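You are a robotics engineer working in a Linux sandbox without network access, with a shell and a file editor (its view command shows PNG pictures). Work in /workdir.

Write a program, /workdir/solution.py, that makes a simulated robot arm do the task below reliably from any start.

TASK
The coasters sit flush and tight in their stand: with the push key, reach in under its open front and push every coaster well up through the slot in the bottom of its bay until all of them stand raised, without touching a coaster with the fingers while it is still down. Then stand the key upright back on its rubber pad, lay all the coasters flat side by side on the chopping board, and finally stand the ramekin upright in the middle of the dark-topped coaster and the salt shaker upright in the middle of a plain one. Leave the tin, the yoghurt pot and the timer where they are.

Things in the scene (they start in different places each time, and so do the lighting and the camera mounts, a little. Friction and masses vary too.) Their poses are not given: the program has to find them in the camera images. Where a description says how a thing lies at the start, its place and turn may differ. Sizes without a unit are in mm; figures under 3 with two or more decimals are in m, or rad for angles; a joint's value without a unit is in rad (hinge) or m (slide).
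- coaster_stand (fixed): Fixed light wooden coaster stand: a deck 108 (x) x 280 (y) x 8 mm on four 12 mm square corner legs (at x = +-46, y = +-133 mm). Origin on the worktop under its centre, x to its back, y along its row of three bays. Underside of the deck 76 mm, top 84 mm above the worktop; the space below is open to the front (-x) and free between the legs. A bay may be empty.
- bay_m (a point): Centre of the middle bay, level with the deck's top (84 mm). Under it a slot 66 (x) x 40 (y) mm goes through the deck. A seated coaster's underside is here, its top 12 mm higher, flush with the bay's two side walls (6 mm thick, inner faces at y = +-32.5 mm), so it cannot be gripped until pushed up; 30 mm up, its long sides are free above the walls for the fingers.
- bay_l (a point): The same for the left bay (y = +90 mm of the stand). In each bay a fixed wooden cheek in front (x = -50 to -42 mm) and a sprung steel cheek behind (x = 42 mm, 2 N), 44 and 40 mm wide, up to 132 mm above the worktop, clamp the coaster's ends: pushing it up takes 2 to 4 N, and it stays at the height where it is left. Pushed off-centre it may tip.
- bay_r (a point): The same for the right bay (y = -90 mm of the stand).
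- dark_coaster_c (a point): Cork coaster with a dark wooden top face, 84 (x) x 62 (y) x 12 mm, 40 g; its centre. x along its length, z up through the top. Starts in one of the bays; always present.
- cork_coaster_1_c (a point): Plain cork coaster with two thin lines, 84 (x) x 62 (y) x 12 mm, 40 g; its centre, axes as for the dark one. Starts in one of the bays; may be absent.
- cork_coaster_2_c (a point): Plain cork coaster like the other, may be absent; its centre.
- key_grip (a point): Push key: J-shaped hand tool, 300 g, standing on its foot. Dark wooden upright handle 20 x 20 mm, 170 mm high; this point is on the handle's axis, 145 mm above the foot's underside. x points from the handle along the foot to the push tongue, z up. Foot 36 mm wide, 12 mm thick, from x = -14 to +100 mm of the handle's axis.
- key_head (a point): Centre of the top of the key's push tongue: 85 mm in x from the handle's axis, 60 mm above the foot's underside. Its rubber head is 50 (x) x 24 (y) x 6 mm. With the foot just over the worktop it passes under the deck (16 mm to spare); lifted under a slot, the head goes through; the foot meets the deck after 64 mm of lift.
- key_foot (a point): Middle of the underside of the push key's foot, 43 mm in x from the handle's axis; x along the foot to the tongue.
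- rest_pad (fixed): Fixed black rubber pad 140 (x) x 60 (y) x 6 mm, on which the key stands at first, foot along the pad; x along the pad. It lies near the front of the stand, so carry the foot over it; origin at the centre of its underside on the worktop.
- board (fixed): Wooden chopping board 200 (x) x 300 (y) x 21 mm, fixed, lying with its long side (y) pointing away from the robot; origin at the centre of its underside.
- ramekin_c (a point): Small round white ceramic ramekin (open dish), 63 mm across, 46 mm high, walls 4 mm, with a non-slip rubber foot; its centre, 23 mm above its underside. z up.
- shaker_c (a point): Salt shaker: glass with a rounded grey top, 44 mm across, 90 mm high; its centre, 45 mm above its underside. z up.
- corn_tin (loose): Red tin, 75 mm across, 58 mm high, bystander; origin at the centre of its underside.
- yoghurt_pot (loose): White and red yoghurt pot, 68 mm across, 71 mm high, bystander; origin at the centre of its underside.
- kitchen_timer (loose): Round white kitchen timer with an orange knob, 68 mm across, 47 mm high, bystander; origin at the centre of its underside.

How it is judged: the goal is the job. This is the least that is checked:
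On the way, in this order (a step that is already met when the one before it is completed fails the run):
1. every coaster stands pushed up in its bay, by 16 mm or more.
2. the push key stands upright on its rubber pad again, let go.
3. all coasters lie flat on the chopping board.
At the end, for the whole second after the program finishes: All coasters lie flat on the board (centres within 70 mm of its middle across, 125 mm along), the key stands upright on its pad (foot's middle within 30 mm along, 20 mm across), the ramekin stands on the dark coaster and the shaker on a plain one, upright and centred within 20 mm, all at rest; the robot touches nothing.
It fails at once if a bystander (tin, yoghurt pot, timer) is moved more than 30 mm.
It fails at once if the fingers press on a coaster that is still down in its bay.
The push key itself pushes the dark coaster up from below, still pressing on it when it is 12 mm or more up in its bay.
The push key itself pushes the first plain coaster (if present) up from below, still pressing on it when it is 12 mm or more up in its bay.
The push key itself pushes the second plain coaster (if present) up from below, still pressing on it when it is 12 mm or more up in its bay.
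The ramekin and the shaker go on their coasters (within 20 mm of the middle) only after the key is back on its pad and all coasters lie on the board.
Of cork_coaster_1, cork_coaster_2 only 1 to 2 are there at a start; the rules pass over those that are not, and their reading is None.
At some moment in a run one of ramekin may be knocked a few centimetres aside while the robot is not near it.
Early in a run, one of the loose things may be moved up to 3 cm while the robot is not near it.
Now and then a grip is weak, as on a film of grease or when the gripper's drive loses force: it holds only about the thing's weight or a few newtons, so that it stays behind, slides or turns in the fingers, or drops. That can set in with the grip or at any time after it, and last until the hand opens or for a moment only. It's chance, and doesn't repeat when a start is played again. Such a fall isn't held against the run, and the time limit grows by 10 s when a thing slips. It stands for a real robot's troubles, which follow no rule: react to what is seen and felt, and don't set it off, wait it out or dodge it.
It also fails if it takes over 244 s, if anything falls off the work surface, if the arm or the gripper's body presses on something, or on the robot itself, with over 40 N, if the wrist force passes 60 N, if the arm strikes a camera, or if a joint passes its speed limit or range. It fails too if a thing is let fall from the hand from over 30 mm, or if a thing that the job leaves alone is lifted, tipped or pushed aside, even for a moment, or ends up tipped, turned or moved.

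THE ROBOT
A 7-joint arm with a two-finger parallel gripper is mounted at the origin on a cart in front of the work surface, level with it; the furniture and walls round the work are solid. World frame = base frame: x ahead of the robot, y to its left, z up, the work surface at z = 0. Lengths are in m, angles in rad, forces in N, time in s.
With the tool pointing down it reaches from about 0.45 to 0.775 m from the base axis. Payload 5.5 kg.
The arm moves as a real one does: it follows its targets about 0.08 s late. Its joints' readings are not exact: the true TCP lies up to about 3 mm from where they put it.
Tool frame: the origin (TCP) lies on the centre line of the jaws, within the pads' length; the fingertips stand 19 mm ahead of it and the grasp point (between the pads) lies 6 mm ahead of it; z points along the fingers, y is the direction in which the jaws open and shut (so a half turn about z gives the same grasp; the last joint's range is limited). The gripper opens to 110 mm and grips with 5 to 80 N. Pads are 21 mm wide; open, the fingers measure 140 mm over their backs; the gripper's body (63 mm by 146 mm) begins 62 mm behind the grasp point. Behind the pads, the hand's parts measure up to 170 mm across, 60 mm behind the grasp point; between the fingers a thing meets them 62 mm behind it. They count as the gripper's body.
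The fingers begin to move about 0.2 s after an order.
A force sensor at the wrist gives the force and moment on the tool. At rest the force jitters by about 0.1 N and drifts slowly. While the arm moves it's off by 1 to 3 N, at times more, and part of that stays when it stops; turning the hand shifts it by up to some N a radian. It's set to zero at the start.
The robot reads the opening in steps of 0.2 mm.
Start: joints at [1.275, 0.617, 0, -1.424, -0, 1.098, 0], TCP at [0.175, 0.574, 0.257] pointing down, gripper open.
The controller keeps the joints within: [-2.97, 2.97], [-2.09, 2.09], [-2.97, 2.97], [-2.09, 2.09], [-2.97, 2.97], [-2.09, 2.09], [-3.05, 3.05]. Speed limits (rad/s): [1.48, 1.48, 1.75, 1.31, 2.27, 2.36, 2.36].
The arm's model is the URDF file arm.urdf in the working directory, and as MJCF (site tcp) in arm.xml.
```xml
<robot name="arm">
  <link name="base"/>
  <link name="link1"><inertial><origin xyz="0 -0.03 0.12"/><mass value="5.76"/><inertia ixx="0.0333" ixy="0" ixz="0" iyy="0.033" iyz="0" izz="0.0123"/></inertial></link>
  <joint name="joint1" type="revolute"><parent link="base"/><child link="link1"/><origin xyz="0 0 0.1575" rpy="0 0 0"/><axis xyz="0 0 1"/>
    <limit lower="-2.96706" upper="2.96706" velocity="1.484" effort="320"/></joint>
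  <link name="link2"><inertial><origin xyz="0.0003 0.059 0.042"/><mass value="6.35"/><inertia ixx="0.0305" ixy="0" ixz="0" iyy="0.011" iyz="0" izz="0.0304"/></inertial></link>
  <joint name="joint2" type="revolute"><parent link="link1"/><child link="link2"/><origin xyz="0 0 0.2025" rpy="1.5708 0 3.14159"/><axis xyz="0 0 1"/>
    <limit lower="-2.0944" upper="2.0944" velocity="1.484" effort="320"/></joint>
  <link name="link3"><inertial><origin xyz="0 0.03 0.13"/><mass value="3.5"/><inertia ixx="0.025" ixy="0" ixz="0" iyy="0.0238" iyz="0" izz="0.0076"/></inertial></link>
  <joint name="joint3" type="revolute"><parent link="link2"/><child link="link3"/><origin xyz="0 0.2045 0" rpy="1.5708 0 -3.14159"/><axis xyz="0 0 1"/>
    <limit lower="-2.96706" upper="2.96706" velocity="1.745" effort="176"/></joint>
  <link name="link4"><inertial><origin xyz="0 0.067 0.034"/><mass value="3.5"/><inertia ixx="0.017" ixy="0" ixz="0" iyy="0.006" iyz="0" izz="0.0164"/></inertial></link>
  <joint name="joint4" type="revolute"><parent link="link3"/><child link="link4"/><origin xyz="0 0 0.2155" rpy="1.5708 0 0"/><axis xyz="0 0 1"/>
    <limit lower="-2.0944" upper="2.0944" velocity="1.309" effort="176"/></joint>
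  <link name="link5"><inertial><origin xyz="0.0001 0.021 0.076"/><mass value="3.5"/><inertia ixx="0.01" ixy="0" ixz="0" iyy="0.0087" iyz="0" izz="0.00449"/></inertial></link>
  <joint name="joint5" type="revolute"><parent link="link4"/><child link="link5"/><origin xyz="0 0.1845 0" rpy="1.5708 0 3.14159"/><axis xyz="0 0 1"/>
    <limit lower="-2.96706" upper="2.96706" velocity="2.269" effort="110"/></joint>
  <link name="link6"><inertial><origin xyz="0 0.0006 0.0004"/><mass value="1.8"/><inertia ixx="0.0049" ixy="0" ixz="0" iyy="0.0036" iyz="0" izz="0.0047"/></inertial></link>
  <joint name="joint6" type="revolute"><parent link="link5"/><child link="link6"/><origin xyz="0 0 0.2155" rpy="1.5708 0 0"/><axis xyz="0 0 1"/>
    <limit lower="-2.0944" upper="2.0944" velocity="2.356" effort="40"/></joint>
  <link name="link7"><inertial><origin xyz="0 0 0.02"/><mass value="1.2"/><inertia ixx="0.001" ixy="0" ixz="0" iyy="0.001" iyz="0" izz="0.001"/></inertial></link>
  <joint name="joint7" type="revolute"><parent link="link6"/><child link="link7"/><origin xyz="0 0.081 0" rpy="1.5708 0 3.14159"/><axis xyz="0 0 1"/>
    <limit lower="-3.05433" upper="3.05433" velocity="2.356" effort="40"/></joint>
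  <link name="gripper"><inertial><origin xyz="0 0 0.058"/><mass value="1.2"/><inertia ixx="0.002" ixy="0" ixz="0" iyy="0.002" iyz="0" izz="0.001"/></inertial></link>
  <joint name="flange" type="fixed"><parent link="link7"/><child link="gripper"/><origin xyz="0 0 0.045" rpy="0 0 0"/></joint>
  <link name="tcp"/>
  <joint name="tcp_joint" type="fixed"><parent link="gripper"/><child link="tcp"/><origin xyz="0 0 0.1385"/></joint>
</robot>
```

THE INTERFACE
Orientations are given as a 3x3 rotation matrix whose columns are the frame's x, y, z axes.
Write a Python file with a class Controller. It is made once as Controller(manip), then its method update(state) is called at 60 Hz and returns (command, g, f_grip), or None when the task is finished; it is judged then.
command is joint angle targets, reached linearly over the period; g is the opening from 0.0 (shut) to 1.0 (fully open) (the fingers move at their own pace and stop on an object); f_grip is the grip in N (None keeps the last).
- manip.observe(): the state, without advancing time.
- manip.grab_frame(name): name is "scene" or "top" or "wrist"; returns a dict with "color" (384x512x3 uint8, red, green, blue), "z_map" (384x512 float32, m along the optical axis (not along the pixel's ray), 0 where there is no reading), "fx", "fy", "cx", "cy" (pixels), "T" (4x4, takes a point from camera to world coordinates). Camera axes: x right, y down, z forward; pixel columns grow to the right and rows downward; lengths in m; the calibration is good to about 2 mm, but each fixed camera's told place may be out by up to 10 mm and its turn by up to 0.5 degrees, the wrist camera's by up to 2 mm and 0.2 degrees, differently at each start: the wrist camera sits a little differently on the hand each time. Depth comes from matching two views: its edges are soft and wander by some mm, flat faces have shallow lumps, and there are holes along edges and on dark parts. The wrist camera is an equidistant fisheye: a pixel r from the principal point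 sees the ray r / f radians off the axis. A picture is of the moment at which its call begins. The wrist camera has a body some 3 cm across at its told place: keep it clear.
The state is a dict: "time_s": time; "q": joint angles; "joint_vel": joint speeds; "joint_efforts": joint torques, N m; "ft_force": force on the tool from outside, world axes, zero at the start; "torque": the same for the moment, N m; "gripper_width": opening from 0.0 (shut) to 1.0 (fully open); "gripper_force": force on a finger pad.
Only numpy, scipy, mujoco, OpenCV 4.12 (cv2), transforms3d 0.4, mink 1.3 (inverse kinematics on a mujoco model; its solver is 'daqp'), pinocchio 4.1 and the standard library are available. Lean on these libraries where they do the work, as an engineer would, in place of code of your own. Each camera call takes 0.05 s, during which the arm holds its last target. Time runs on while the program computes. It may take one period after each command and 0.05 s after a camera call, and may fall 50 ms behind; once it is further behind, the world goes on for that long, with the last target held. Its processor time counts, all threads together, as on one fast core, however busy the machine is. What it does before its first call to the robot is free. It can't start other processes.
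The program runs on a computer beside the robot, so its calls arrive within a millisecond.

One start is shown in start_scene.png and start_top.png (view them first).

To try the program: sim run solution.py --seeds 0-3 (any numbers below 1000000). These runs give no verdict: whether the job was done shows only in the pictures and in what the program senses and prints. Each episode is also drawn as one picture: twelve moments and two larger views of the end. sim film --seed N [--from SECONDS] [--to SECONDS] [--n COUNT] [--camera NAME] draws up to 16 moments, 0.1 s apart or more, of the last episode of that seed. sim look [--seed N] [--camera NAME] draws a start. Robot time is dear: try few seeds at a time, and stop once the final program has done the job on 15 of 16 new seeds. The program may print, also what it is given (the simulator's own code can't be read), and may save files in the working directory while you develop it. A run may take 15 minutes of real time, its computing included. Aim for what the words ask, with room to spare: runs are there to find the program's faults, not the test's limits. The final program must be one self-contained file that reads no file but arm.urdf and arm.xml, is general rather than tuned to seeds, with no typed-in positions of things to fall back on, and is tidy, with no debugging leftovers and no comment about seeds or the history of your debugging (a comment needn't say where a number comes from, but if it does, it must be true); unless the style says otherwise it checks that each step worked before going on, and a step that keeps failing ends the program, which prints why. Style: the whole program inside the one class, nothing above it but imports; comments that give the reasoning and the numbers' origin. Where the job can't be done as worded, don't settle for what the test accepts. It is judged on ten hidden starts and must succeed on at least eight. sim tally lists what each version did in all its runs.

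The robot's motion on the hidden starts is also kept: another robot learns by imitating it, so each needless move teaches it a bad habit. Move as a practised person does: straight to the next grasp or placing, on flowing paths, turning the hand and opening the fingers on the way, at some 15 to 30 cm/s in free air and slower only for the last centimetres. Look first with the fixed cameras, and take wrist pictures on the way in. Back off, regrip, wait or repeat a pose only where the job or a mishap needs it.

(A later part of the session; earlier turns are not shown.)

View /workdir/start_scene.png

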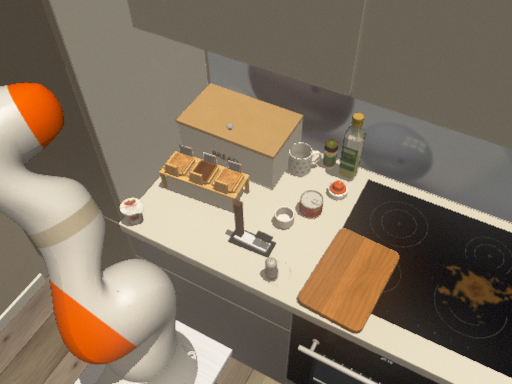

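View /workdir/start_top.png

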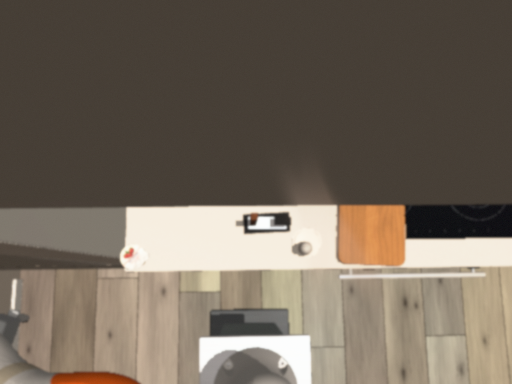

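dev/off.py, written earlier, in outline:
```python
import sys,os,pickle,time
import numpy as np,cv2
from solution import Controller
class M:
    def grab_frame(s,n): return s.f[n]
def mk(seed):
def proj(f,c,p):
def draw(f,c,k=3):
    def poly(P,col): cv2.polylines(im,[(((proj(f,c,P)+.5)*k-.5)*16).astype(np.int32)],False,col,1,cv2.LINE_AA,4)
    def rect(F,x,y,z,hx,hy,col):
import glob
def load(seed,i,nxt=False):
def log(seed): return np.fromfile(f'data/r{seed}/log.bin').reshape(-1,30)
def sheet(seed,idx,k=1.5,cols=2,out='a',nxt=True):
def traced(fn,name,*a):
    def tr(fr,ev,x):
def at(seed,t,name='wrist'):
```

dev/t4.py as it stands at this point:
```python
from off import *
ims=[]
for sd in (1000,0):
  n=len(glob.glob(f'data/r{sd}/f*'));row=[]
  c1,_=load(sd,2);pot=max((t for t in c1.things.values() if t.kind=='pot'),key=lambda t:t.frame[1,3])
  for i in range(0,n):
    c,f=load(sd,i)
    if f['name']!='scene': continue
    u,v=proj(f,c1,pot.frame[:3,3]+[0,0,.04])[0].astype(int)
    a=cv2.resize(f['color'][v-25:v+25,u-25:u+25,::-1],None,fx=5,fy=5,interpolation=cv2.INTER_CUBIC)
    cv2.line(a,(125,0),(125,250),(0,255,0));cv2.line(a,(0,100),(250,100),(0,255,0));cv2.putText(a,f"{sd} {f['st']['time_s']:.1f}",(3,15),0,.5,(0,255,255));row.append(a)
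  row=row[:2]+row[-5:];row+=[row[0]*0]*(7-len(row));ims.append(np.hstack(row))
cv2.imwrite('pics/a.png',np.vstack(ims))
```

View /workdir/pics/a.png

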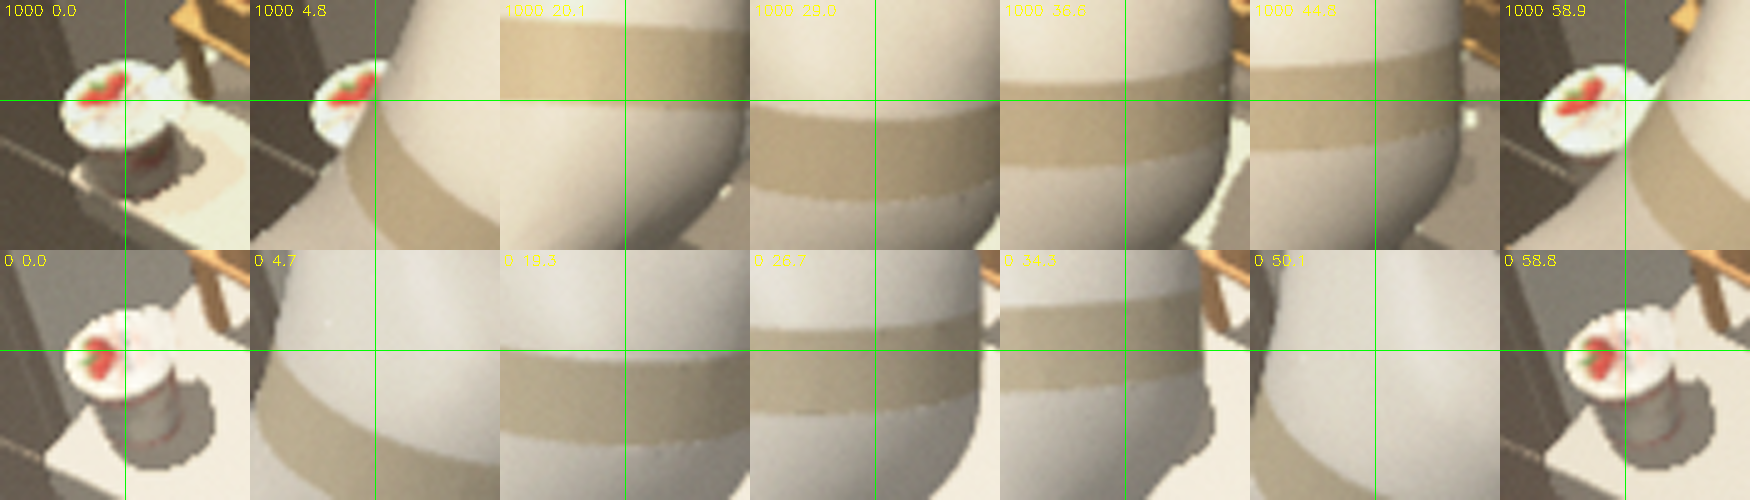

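```bash
cd /workdir && ls dev; cat dev/t2.py; cat > dev/dump.py <<'E'
import pickle,time,os
class Controller:
    def __init__(s,m): s.m=m
    def update(s,st):
        f=s.m.grab_frame('scene');n=f'data/d_{time.time():.3f}_{os.getpid()}.pkl'
        pickle.dump({'scene':f,'st':st},open(n,'wb'));print('FILE',n);return None
E
sim run dev/dump.py --seeds 24-79 | python3 -c "
import re,os,sys
t=sys.stdin.read()
for s,f in re.findall(r'seed (\d+):.*?FILE (\S+)',t,re.S): os.rename(f,f'data/s{s}.pkl')
print(t[:300],t[-200:])"
```

```text
e1.py
ed.py
ends.py
inj1.py
inj_base.py
off.py
p0.log
probe0.py
probe1.py
ren.py
run.sh
t1.py
t2.py
t3.py
t4.py
t5.py
t6.py
u.py
v1.py
wrap.py
wrapped.py
from off import *
ims=[]
for s in range(24):
    c,m=mk(s);t=time.time()
    try:c.survey()
    except c.Stuck as e: print(s,e);continue
    t1=time.time();ims.append(draw(m.f['scene'],c,2)[260:660,220:820])
    l=c.choose_key_lean();t2=time.time()
    g=c.key_grasp(l);b=c.bays_to_push();home=c.pad_pose(g)
    rs=[c.key_route(home,c.push_poses(b[0],g)[0],g),c.key_route(c.push_poses(b[-1],g)[0],home,g)];t3=time.time()
    r=c.free_route(c.end,c.backed(home,.065),c.body(.11),c.obstacles());t4=time.time()
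    print(s,np.round([t1-t,t2-t1,t3-t2,t4-t3],2),c.pose_of(c.key)[[0,1,3]],[round(float(v.score),2) for k,v in c.things.items()],round(c.room['wall cabinet'][5],3),'lean',np.degrees(l).round(),'roll',np.degrees([home[5],c.push_poses(c.coasters[-1],g)[0][5]]).round(),[(bool(r.clear),round(float(r.lack),4),round(float(r.path[:,2].max()),3)) for r in rs+[r]])
    im=np.full((500,640,3),255,np.uint8);px=lambda p:np.int32(np.c_[(.42-p[:,1])*900,(.76-p[:,0])*900])
    for n,o in c.obstacles().items():
        if n in('worktop','wall cabinet'):continue
        C=np.array([[1,1],[1,-1],[-1,-1],[-1,1]])*o[3:5];F=c.frame(o[0],o[1],0,o[2])
        if o[7]>0: cv2.circle(im,px(o[None,:2])[0],int(o[7]*900),(0,0,0),2)
        else: cv2.polylines(im,[px(C@F[:2,:2].T+o[:2])],True,(0,0,0),2)
    cv2.line(im,(0,int((.76-c.edge)*900)),(640,int((.76-c.edge)*900)),(128,128,128))
    for rr,col in zip(rs,((255,0,0),(0,0,255))):
        for p in rr.path[::8]:
            F=c.frame(*p)@g;C=np.array([[-.014,.018],[.11,.018],[.11,-.018],[-.014,-.018]])
            cv2.polylines(im,[px(C@F[:2,:2].T+F[:2,3])],True,col if F[2,3]<.016 else (0,180,0))
    cv2.polylines(im,[px(r.path)],False,(255,0,255));cv2.putText(im,str(s),(30,40),0,1,(0,0,0),2)
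    ims[-1]=(ims[-1],cv2.resize(im,None,fx=.75,fy=.75,interpolation=cv2.INTER_AREA))
cv2.imwrite(f'pics/a.png',np.vstack([np.hstack([x[0] for x in ims[12+i*3:12+i*3+3]]) for i in range(4)]))
cv2.imwrite(f'pics/b.png',np.vstack([np.hstack([x[1] for x in ims[i*4:i*4+4]]) for i in range(6)]))
seed 24: ran (1.35 s)
  peaks (forces smoothed over 0.04 s; joint_speed as a share of its limit): {'wrist_N': 0.04, 'joint_speed': 0.0}
  printed:
    FILE data/d_1799221559.800_3484.pkl
seed 25: ran (1.35 s)
  peaks (forces smoothed over 0.04 s; joint_speed as a share of its limit): {'wrist_N': 0.0 6.pkl
seed 79: ran (1.35 s)
  peaks (forces smoothed over 0.04 s; joint_speed as a share of its limit): {'wrist_N': 0.04, 'joint_speed': 0.0}
  printed:
    FILE data/d_1799221606.897_3919.pkl
56 run
```

```bash
cd /workdir && python3 - <<'E'
import pickle
f=pickle.load(open('data/r1000/f000.pkl','rb'));pickle.dump({'scene':f,'st':f['st']},open('data/s80.pkl','wb'))
E
cat > dev/t7.py <<'E'
from off import *
from multiprocessing import Pool
def one(sd):
    c,m=mk(sd)
    try:c.survey()
    except c.Stuck as e: return f'{sd} STUCK {e}',None
    out=[]
    for b in c.BAYS:
        K=c.stand@c.frame(-.085,b,0)
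        out.append(min((round(1e3*(np.linalg.norm(np.maximum(np.abs(c.inside(K,t.frame[:3,3])[:2]-[.043,0])-[.057,.018],0))-t.radius)),t.name,np.round(c.inside(K,t.frame[:3,3])[:2]*1e3).tolist(),any(co.bay==b for co in c.coasters)) for t in c.things.values()))
    t=time.time();l=c.choose_key_lean();t=time.time()-t;g=c.key_grasp(l);b=c.bays_to_push();home=c.pad_pose(g)
    rs=[c.key_route(home,c.push_poses(b[0],g)[0],g),c.key_route(c.push_poses(b[-1],g)[0],home,g)]
    ob=c.obstacles(skip=('key','worktop','deck','rack'),margin=.01);ob={k:v for k,v in ob.items() if k in c.things or k in c.room}
    lk=c.lack(np.vstack([home,*[c.push_poses(x,g) for x in b]]),c.body(.055,c.key_parts(g)),ob).max()
    im=draw(m.f['scene'],c,1.5)[195:495,165:615].copy();cv2.putText(im,str(sd),(5,25),0,.8,(0,255,255),2)
    return f"{sd} stand {np.round(c.stand[:2,3]*1e3)} {np.degrees(c.heading(c.stand)):.0f} near {min(out)} n={len(c.things)} min score {min(t.score for t in c.things.values()):.2f} lean {np.degrees(l):.0f} t {t:.1f} lack {lk:.2f} {[(bool(r.clear),round(float(r.lack),2)) for r in rs]}",im
if __name__=='__main__':
    S=eval(sys.argv[1])
    with Pool(4) as p: R=p.map(one,S)
    for r,_ in R: print(r)
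    ims=[i for _,i in R if i is not None]
    for k in range(0,len(ims),20):
        q=ims[k:k+20];q+=[q[0]*0]*(20-len(q));cv2.imwrite(f'pics/s{k//20}.png',np.vstack([np.hstack(q[i*4:i*4+4]) for i in range(5)]))
E
cd dev; python3 t7.py "[0]+list(range(24,81))"
```

```text
0 stand [511. 199.] -6 near (-1, 'pot 1', [-49.0, 34.0], True) n=5 min score 0.68 lean 22 t 0.7 lack 1.10 [(True, 0.14), (True, 0.31)]
24 stand [480. 198.] -0 near (20, 'pot 1', [-35.0, 74.0], False) n=5 min score 0.73 lean 30 t 0.7 lack 0.00 [(True, 0.03), (True, 0.05)]
25 stand [531. 194.] 4 near (39, 'pot 2', [-77.0, 66.0], True) n=5 min score 0.79 lean 0 t 0.1 lack 0.00 [(True, 0.02), (True, 0.01)]
26 stand [546. 193.] -5 near (36, 'pot 1', [-77.0, 61.0], True) n=5 min score 0.61 lean 0 t 0.1 lack 0.00 [(True, 0.03), (True, 0.03)]
27 stand [460. 154.] -2 near (47, 'pot 2', [3.0, 105.0], True) n=5 min score 0.70 lean 38 t 0.6 lack 0.00 [(True, 0.03), (True, 0.11)]
28 stand [563.  76.] 5 near (26, 'shaker', [-47.0, -53.0], True) n=5 min score 0.71 lean 0 t 0.0 lack 0.00 [(True, 0.0), (True, 0.0)]
29 stand [536.  83.] 5 near (93, 'pot 1', [-5.0, 151.0], True) n=5 min score 0.81 lean 0 t 0.0 lack 0.00 [(True, 0.0), (True, 0.0)]
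30 stand [448. 126.] 1 near (75, 'pot 1', [37.0, 133.0], True) n=5 min score 0.78 lean 38 t 1.4 lack 0.00 [(True, 0.5), (True, 0.55)]
31 stand [576. 190.] 2 near (55, 'pot 2', [-89.0, 75.0], True) n=5 min score 0.68 lean 0 t 0.1 lack 0.00 [(True, 0.04), (True, 0.01)]
32 stand [442.  61.] -5 near (138, 'pot 1', [11.0, 196.0], True) n=5 min score 0.78 lean 38 t 1.0 lack 0.00 [(True, 0.16), (True, 0.22)]
33 stand [487. 183.] -4 near (0, 'pot 2', [-37.0, 51.0], True) n=5 min score 0.64 lean 30 t 1.1 lack 0.71 [(True, 0.04), (True, 0.14)]
34 stand [572. 102.] 0 near (110, 'ramekin', [104.0, -159.0], True) n=5 min score 0.38 lean 0 t 0.1 lack 0.00 [(True, 0.03), (True, 0.03)]
35 stand [515.  52.] 5 near (88, 'shaker', [24.0, -128.0], True) n=5 min score 0.75 lean 0 t 0.2 lack 0.00 [(True, 0.03), (True, 0.02)]
36 stand [439. 112.] -5 near (60, 'pot 2', [50.0, 118.0], True) n=5 min score 0.73 lean 38 t 1.2 lack 0.00 [(True, 0.5), (True, 0.58)]
37 stand [587.  94.] 2 near (99, 'pot 1', [205.0, -109.0], True) n=5 min score 0.76 lean 0 t 0.0 lack 0.00 [(True, 0.0), (True, 0.02)]
38 stand [569.  81.] 1 near (81, 'pot 1', [208.0, -73.0], True) n=5 min score 0.71 lean 0 t 0.1 lack 0.06 [(True, 0.02), (True, 0.0)]
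39 stand [509. 212.] -4 near (-7, 'pot 1', [-42.0, 36.0], True) n=5 min score 0.74 lean 12 t 0.4 lack 1.62 [(True, 0.18), (True, 0.29)]
40 stand [581. 109.] -5 near (114, 'shaker', [-39.0, -152.0], True) n=5 min score 0.75 lean 0 t 0.0 lack 0.00 [(True, 0.01), (True, 0.0)]
41 stand [586.  66.] 3 near (83, 'pot 1', [211.0, -71.0], True) n=5 min score 0.74 lean 0 t 0.0 lack 0.00 [(True, 0.02), (True, 0.0)]
42 stand [442.  50.] 3 near (91, 'ramekin', [190.0, -101.0], True) n=5 min score 0.76 lean 30 t 1.3 lack 0.00 [(False, 0.81), (False, 1.02)]
43 stand [545.  49.] 4 near (62, 'ramekin', [102.0, -111.0], True) n=5 min score 0.61 lean 0 t 0.0 lack 0.00 [(True, 0.02), (True, 0.0)]
44 stand [567. 164.] 5 near (60, 'pot 2', [-67.0, 102.0], True) n=5 min score 0.79 lean 0 t 0.1 lack 0.00 [(True, 0.04), (True, 0.03)]
45 stand [496. 215.] 4 near (9, 'pot 2', [-44.0, 56.0], True) n=5 min score 0.63 lean 0 t 0.2 lack 0.00 [(True, 0.18), (True, 0.11)]
46 stand [601. 175.] -2 near (97, 'ramekin', [133.0, -142.0], True) n=5 min score 0.59 lean 0 t 0.1 lack 0.00 [(True, 0.01), (True, 0.03)]
47 stand [488. 124.] -5 near (80, 'pot 2', [-70.0, 124.0], True) n=5 min score 0.76 lean 30 t 0.5 lack 0.00 [(True, 0.04), (True, 0.14)]
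48 stand [581.  82.] 3 near (121, 'pot 1', [228.0, -116.0], True) n=5 min score 0.78 lean 0 t 0.1 lack 0.00 [(True, 0.02), (True, 0.02)]
49 stand [557. 204.] -4 near (66, 'pot 2', [-116.0, 50.0], True) n=5 min score 0.61 lean 0 t 0.1 lack 0.00 [(True, 0.05), (True, 0.04)]
50 stand [508. 199.] 5 near (26, 'pot 2', [-26.0, 83.0], True) n=5 min score 0.73 lean 0 t 0.1 lack 0.00 [(True, 0.03), (True, 0.04)]
51 stand [530.  38.] 5 near (94, 'pot 1', [233.0, -32.0], True) n=5 min score 0.66 lean 0 t 0.0 lack 0.00 [(True, 0.0), (True, 0.01)]
52 stand [566. 140.] -6 near (95, 'pot 1', [-123.0, 98.0], True) n=5 min score 0.70 lean 0 t 0.0 lack 0.00 [(True, 0.02), (True, 0.0)]
53 stand [527.  87.] 5 near (83, 'ramekin', [-2.0, -133.0], True) n=5 min score 0.74 lean 0 t 0.0 lack 0.00 [(True, 0.0), (True, 0.01)]
54 stand [519. 139.] -1 near (55, 'pot 1', [-50.0, 106.0], True) n=5 min score 0.53 lean 0 t 0.3 lack 0.00 [(True, 0.2), (True, 0.2)]
55 stand [586. 151.] -3 near (42, 'pot 2', [-81.0, 66.0], True) n=5 min score 0.57 lean 0 t 0.2 lack 0.00 [(True, 0.03), (True, 0.01)]
56 stand [542. 192.] 2 near (44, 'pot 2', [-72.0, 79.0], True) n=5 min score 0.68 lean 0 t 0.0 lack 0.00 [(True, 0.02), (True, 0.0)]
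57 stand [430. 170.] -5 near (49, 'pot 2', [189.0, -14.0], True) n=5 min score 0.64 lean 30 t 0.7 lack 0.00 [(False, 0.99), (False, 2.11)]
58 stand [543. 113.] -4 near (96, 'ramekin', [108.0, -145.0], True) n=5 min score 0.59 lean 0 t 0.0 lack 0.00 [(True, 0.02), (True, 0.0)]
59 stand [574.  34.] 3 near (50, 'shaker', [-83.0, -36.0], True) n=5 min score 0.62 lean 0 t 0.0 lack 0.00 [(True, 0.0), (True, 0.0)]
60 stand [552.  60.] -4 near (68, 'ramekin', [39.0, -118.0], True) n=5 min score 0.78 lean 0 t 0.0 lack 0.00 [(True, 0.0), (True, 0.0)]
61 stand [513.  42.] 2 near (69, 'ramekin', [199.0, -34.0], True) n=5 min score 0.63 lean 0 t 0.0 lack 0.00 [(True, 0.0), (True, 0.0)]
62 stand [531. 211.] 0 near (14, 'pot 2', [-55.0, 52.0], True) n=5 min score 0.78 lean 0 t 0.2 lack 0.00 [(True, 0.04), (True, 0.05)]
63 stand [545.  95.] -4 near (81, 'shaker', [57.0, -121.0], True) n=5 min score 0.73 lean 0 t 0.1 lack 0.00 [(True, 0.03), (True, 0.03)]
64 stand [584.  96.] -3 near (-22, 'ramekin', [-23.0, -16.0], True) n=5 min score 0.80 lean 0 t 0.0 lack 3.25 [(True, 0.0), (True, 0.02)]
65 stand [538. 214.] -3 near (45, 'pot 2', [-95.0, 45.0], True) n=5 min score 0.59 lean 0 t 0.1 lack 0.07 [(True, 0.03), (True, 0.03)]
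66 stand [534.  77.] -5 near (70, 'ramekin', [76.0, -120.0], True) n=5 min score 0.59 lean 0 t 0.1 lack 0.00 [(True, 0.01), (True, 0.02)]
67 stand [525.  66.] -2 near (90, 'ramekin', [177.0, -112.0], True) n=5 min score 0.59 lean 0 t 0.1 lack 0.11 [(True, 0.04), (True, 0.05)]
68 stand [517. 191.] -2 near (33, 'pot 1', [-65.0, 70.0], True) n=5 min score 0.76 lean 0 t 0.2 lack 0.02 [(True, 0.04), (True, 0.04)]
69 stand [530. 102.] 6 near (67, 'shaker', [-64.0, -91.0], True) n=5 min score 0.71 lean 0 t 0.0 lack 0.00 [(True, 0.0), (True, 0.02)]
70 stand [518. 116.] 5 near (78, 'ramekin', [109.0, -127.0], False) n=5 min score 0.83 lean 0 t 0.1 lack 0.00 [(True, 0.02), (True, 0.01)]
71 stand [586. 103.] 4 near (77, 'ramekin', [59.0, -127.0], True) n=5 min score 0.65 lean 0 t 0.1 lack 0.00 [(True, 0.03), (True, 0.04)]
72 stand [449. 129.] -5 near (59, 'pot 2', [-13.0, 117.0], True) n=5 min score 0.30 lean 38 t 0.9 lack 0.00 [(True, 0.17), (True, 0.25)]
73 stand [577.  50.] 5 near (40, 'shaker', [-76.0, 5.0], False) n=5 min score 0.72 lean 0 t 0.0 lack 0.00 [(True, 0.0), (True, 0.0)]
74 stand [570. 175.] 2 near (76, 'pot 2', [-105.0, 90.0], True) n=5 min score 0.57 lean 0 t 0.1 lack 0.00 [(True, 0.02), (True, 0.02)]
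75 stand [542. 163.] 2 near (51, 'pot 1', [-67.0, 93.0], True) n=5 min score 0.65 lean 0 t 0.2 lack 0.00 [(True, 0.03), (True, 0.04)]
76 stand [584. 216.] 2 near (23, 'pot 1', [-77.0, 22.0], True) n=5 min score 0.73 lean 0 t 0.1 lack 0.00 [(True, 0.03), (True, 0.03)]
77 stand [585.  77.] -4 near (95, 'pot 1', [234.0, -33.0], False) n=5 min score 0.73 lean 0 t 0.0 lack 0.00 [(True, 0.0), (True, 0.0)]
78 stand [571.  64.] -0 near (17, 'shaker', [-53.0, -20.0], True) n=5 min score 0.70 lean 0 t 0.0 lack 0.00 [(True, 0.0), (True, 0.03)]
79 stand [557. 103.] -4 near (52, 'shaker', [-26.0, -91.0], False) n=5 min score 0.53 lean 0 t 0.0 lack 0.00 [(True, 0.0), (True, 0.0)]
80 stand [465. 209.] -3 near (-17, 'pot 1', [-29.0, 35.0], True) n=5 min score 0.58 lean 38 t 0.7 lack 2.62 [(True, 0.03), (True, 0.12)]
```

```bash
cd /workdir/dev && cat > t8.py <<'E'
from off import *
ims=[]
for sd in map(int,sys.argv[1:]):
    c,m=mk(sd);c.survey();im=draw(m.f['scene'],c,2.6)[340:800,300:960].copy();cv2.putText(im,f"{sd} "+' '.join(f'{k[:3]}{t.score:.2f}' for k,t in c.things.items()),(5,25),0,.7,(0,255,255),2);ims.append(im)
while len(ims)%3: ims.append(ims[0]*0)
cv2.imwrite('pics/a.png',np.vstack([np.hstack(ims[i:i+3]) for i in range(0,len(ims),3)]))
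E
python3 t8.py 64 42 57 72 34 39 78 30 36
```

View /workdir/pics/a.png

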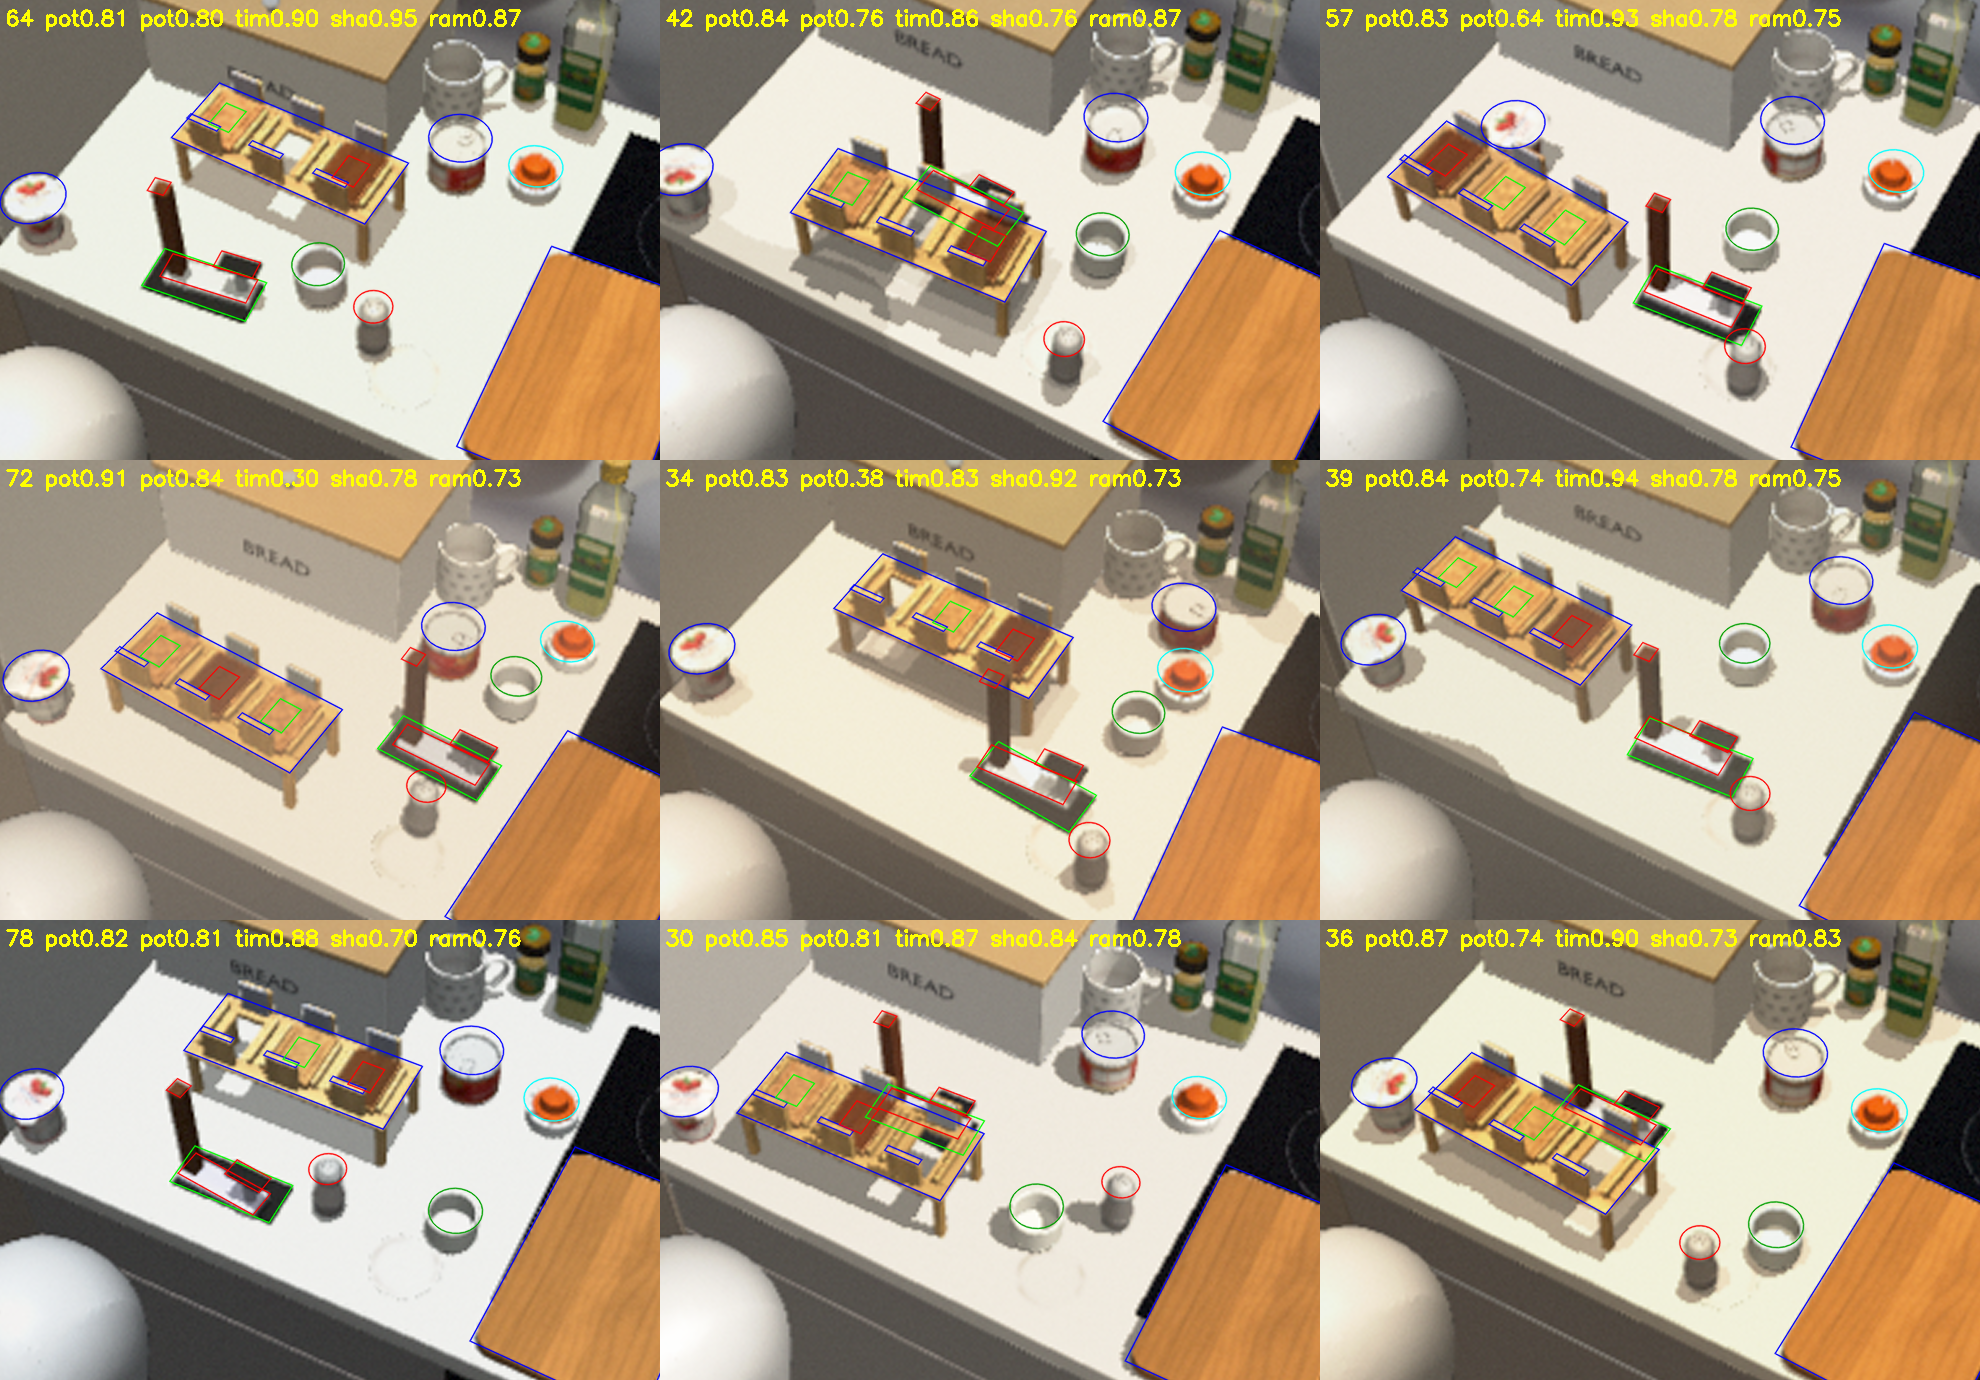

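```bash
cd /workdir/dev && cat > t9.py <<'E'
from off import *
def plot(c,g,rs,txt):
    im=np.full((500,640,3),255,np.uint8);px=lambda p:np.int32(np.c_[(.42-p[:,1])*900,(.76-p[:,0])*900])
    for n,o in c.obstacles().items():
        if n in('worktop','wall cabinet'):continue
        C=np.array([[1,1],[1,-1],[-1,-1],[-1,1]])*o[3:5];F=c.frame(o[0],o[1],0,o[2])
        if o[7]>0: cv2.circle(im,px(o[None,:2])[0],int(o[7]*900),(0,0,0),2)
        else: cv2.polylines(im,[px(C@F[:2,:2].T+o[:2])],True,(0,0,0),2)
    cv2.line(im,(0,int((.76-c.edge)*900)),(640,int((.76-c.edge)*900)),(128,128,128))
    for rr,col in zip(rs,((255,0,0),(0,0,255))):
        for p in rr.path[::7]:
            F=c.frame(*p)@g;C=np.array([[-.014,.018],[.11,.018],[.11,-.018],[-.014,-.018]])
            cv2.polylines(im,[px(C@F[:2,:2].T+F[:2,3])],True,col if F[2,3]<.016 else (0,180,0))
    cv2.putText(im,txt,(30,40),0,.8,(0,0,0),2);return im
if __name__=='__main__':
  ims=[]
  for sd in map(int,sys.argv[1:]):
    c,m=mk(sd);c.survey();b=c.bays_to_push()
    for l in (30,38,46):
        g=c.key_grasp(np.radians(l));home=c.pad_pose(g);rs=[];t=time.time()
        for a,z in ((home,c.push_poses(b[0],g)[0]),(c.push_poses(b[-1],g)[0],home)):
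            r,loc=traced(c.key_route,'route',a,z,g);rs.append(r)
            G=c.gaps(r.path,loc['body'],loc['blocks']);names=list(loc['obstacles'])+['reach','wrist']
            lk=((loc['wanted'](len(G))-G)/loc['margins']).max(0)
            print(sd,l,r.clear,round(r.lack,2),[(names[i],round(G[:,i].min()*1e3)) for i in np.argsort(-lk)[:3] if lk[i]>.2],round(r.path[:,2].max(),3))
        ims.append(plot(c,g,rs,f'{sd} {l}'))
  cv2.imwrite('pics/a.png',np.vstack([np.hstack(ims[i:i+3]) for i in range(0,len(ims),3)]))
E
python3 t9.py 42 57 30 36
```

View /workdir/pics/a.png

```text
42 30 False 0.81 [('ramekin', 3), ('leg 0', 8), ('shaker', 8)] 0.218
42 30 False 1.02 [('ramekin', 0), ('deck', 0), ('reach', 5)] 0.263
42 38 True 0.27 [('leg 1', 13), ('leg 3', 14)] 0.164
42 38 False 1.17 [('deck', -1), ('shaker', 8), ('ramekin', 12)] 0.258
42 46 True 0.24 [('leg 1', 14)] 0.163
42 46 False 1.12 [('deck', -1), ('shaker', 9), ('ramekin', 11)] 0.261
57 30 False 0.99 [('deck', 0), ('rack', 14)] 0.298
57 30 False 2.11 [('leg 0', -20)] 0.164
57 38 False 1.0 [('leg 0', 0), ('reach', 8)] 0.161
57 38 False 1.02 [('leg 0', 0), ('reach', 8)] 0.161
57 46 True 0.07 [] 0.16
57 46 True 0.2 [('leg 0', 14)] 0.16
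30 30 True 0.68 [('leg 0', 6), ('reach', 5), ('deck', 2)] 0.219
30 30 False 0.81 [('deck', 1), ('rack', 5), ('reach', 4)] 0.224
30 38 True 0.5 [('deck', 3), ('ramekin', 13)] 0.217
30 38 True 0.55 [('deck', 2), ('ramekin', 13)] 0.217
30 46 True 0.57 [('deck', 2), ('ramekin', 13), ('leg 0', 14)] 0.216
30 46 True 0.54 [('deck', 2), ('ramekin', 13), ('worktop', 4)] 0.216
36 30 False 1.84 [('leg 0', -15), ('reach', 3), ('shaker', 13)] 0.162
36 30 False 1.89 [('leg 0', -16), ('reach', 4), ('shaker', 14)] 0.161
36 38 True 0.5 [('leg 0', 9), ('reach', 8)] 0.161
36 38 True 0.58 [('leg 0', 8), ('reach', 8)] 0.161
36 46 True 0.16 [] 0.16
36 46 True 0.18 [] 0.16
```

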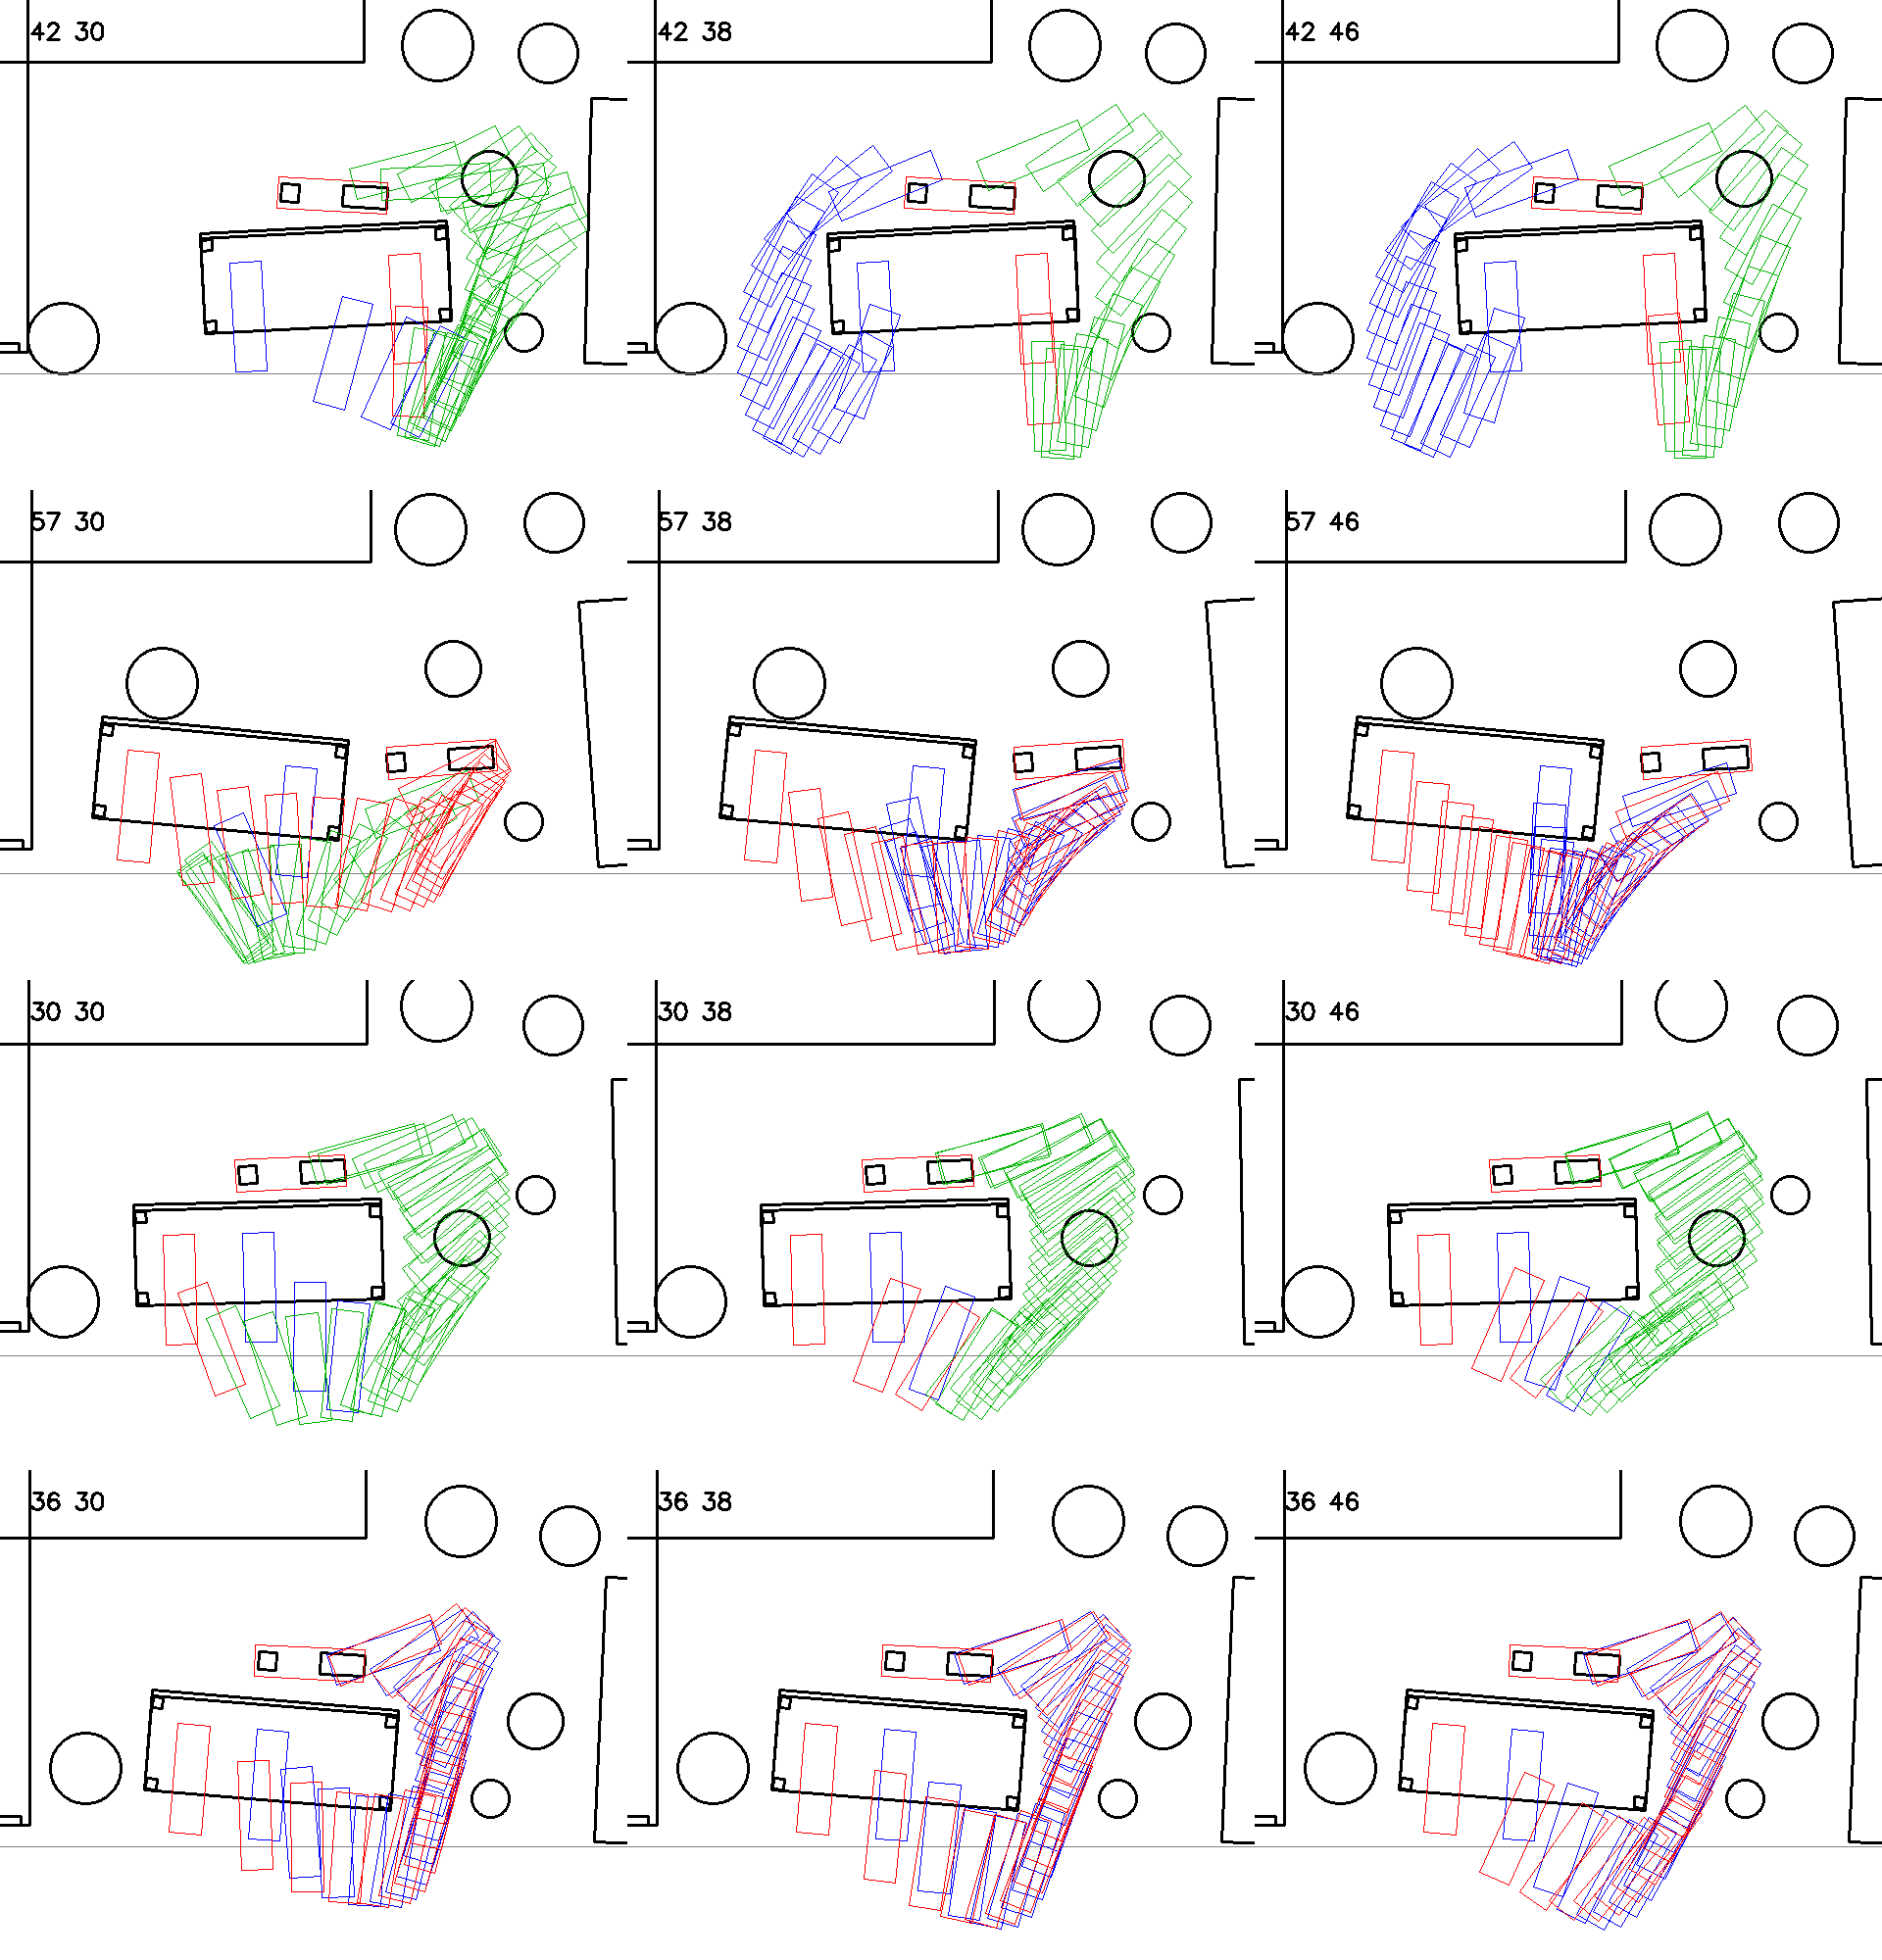

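```bash
cd /workdir/dev && cat > t4.py <<'E'
from off import *
for sd in (1000,1003,2,3,4,5,6,7,8,9,10,12):
    n=len(glob.glob(f'data/r{sd}/f*'));W=[];T=[]
    for i in range(2,n):
        c,f=load(sd,i)
        if f['name']!='wrist' or np.abs(f['st']['joint_vel']).max()>.5: continue
        v=c.look('wrist');p=v.points
        m=(np.abs(p[:,1]-c.wall)<.025)&(p[:,2]>.09)&(p[:,0]>.40)&(p[:,0]<.66)&(np.linalg.norm(p-v.frame[:3,3],axis=1)<.3)
        if m.sum()>200: W.append(round(np.median(p[m,1])*1e3,1))
    print(sd,round(c.wall*1e3,1),W)
Q=[]
for sd in (1000,1003,2,3,4,5,6,7,8,9,10,12):
    n=len(glob.glob(f'data/r{sd}/f*'))
    for i in range(n-16,n):
        c,f=load(sd,i)
        if f['name']!='wrist' or np.linalg.norm(f['T'][:3,3]-c.key[:3,3])>.3: continue
        p=c.inside(c.key,c.look('wrist').points);Q.append(p[np.all(np.abs(p-[.085,0,.035])<[.04,.025,.035],axis=1)])
Q=np.vstack(Q);im=np.full((500,1500,3),255,np.uint8)
for q in Q:
    cv2.circle(im,(int(250+(q[0]-.085)*6000),int(470-q[2]*6000)),1,(0,0,0),-1);cv2.circle(im,(int(750+q[1]*6000),int(470-q[2]*6000)),1,(0,0,0),-1)
    if .018<q[2]<.05: cv2.circle(im,(int(1250+(q[0]-.085)*6000),int(250+q[1]*6000)),1,(0,0,0),-1)
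cv2.rectangle(im,(1100,178),(1400,322),(0,0,255));cv2.imwrite('pics/b.png',im)
E
python3 t4.py
```

View /workdir/pics/b.png

```text
1000 376.9 [np.float64(381.8), np.float64(381.1), np.float64(381.1), np.float64(381.1), np.float64(381.2), np.float64(381.1), np.float64(381.2), np.float64(381.1), np.float64(381.0), np.float64(381.0), np.float64(381.2), np.float64(381.1), np.float64(381.1), np.float64(381.1), np.float64(381.1), np.float64(381.1), np.float64(381.1), np.float64(381.0), np.float64(381.3)]
1003 380.8 []
2 386.3 [np.float64(380.0), np.float64(379.7)]
3 377.9 []
4 380.1 [np.float64(378.9), np.float64(379.5), np.float64(380.3), np.float64(380.3), np.float64(378.9), np.float64(379.7)]
5 379.1 [np.float64(380.1), np.float64(379.9), np.float64(379.6), np.float64(379.5), np.float64(379.7)]
6 379.4 [np.float64(379.3)]
7 376.9 [np.float64(379.9), np.float64(380.3), np.float64(381.0), np.float64(380.9), np.float64(379.7), np.float64(380.4)]
8 378.7 []
9 378.2 [np.float64(378.9), np.float64(378.5)]
10 383.7 [np.float64(381.1), np.float64(381.7), np.float64(381.0)]
12 383.5 [np.float64(380.3), np.float64(380.6), np.float64(380.2), np.float64(380.3), np.float64(380.1), np.float64(380.3), np.float64(380.9), np.float64(380.8), np.float64(380.3)]
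```

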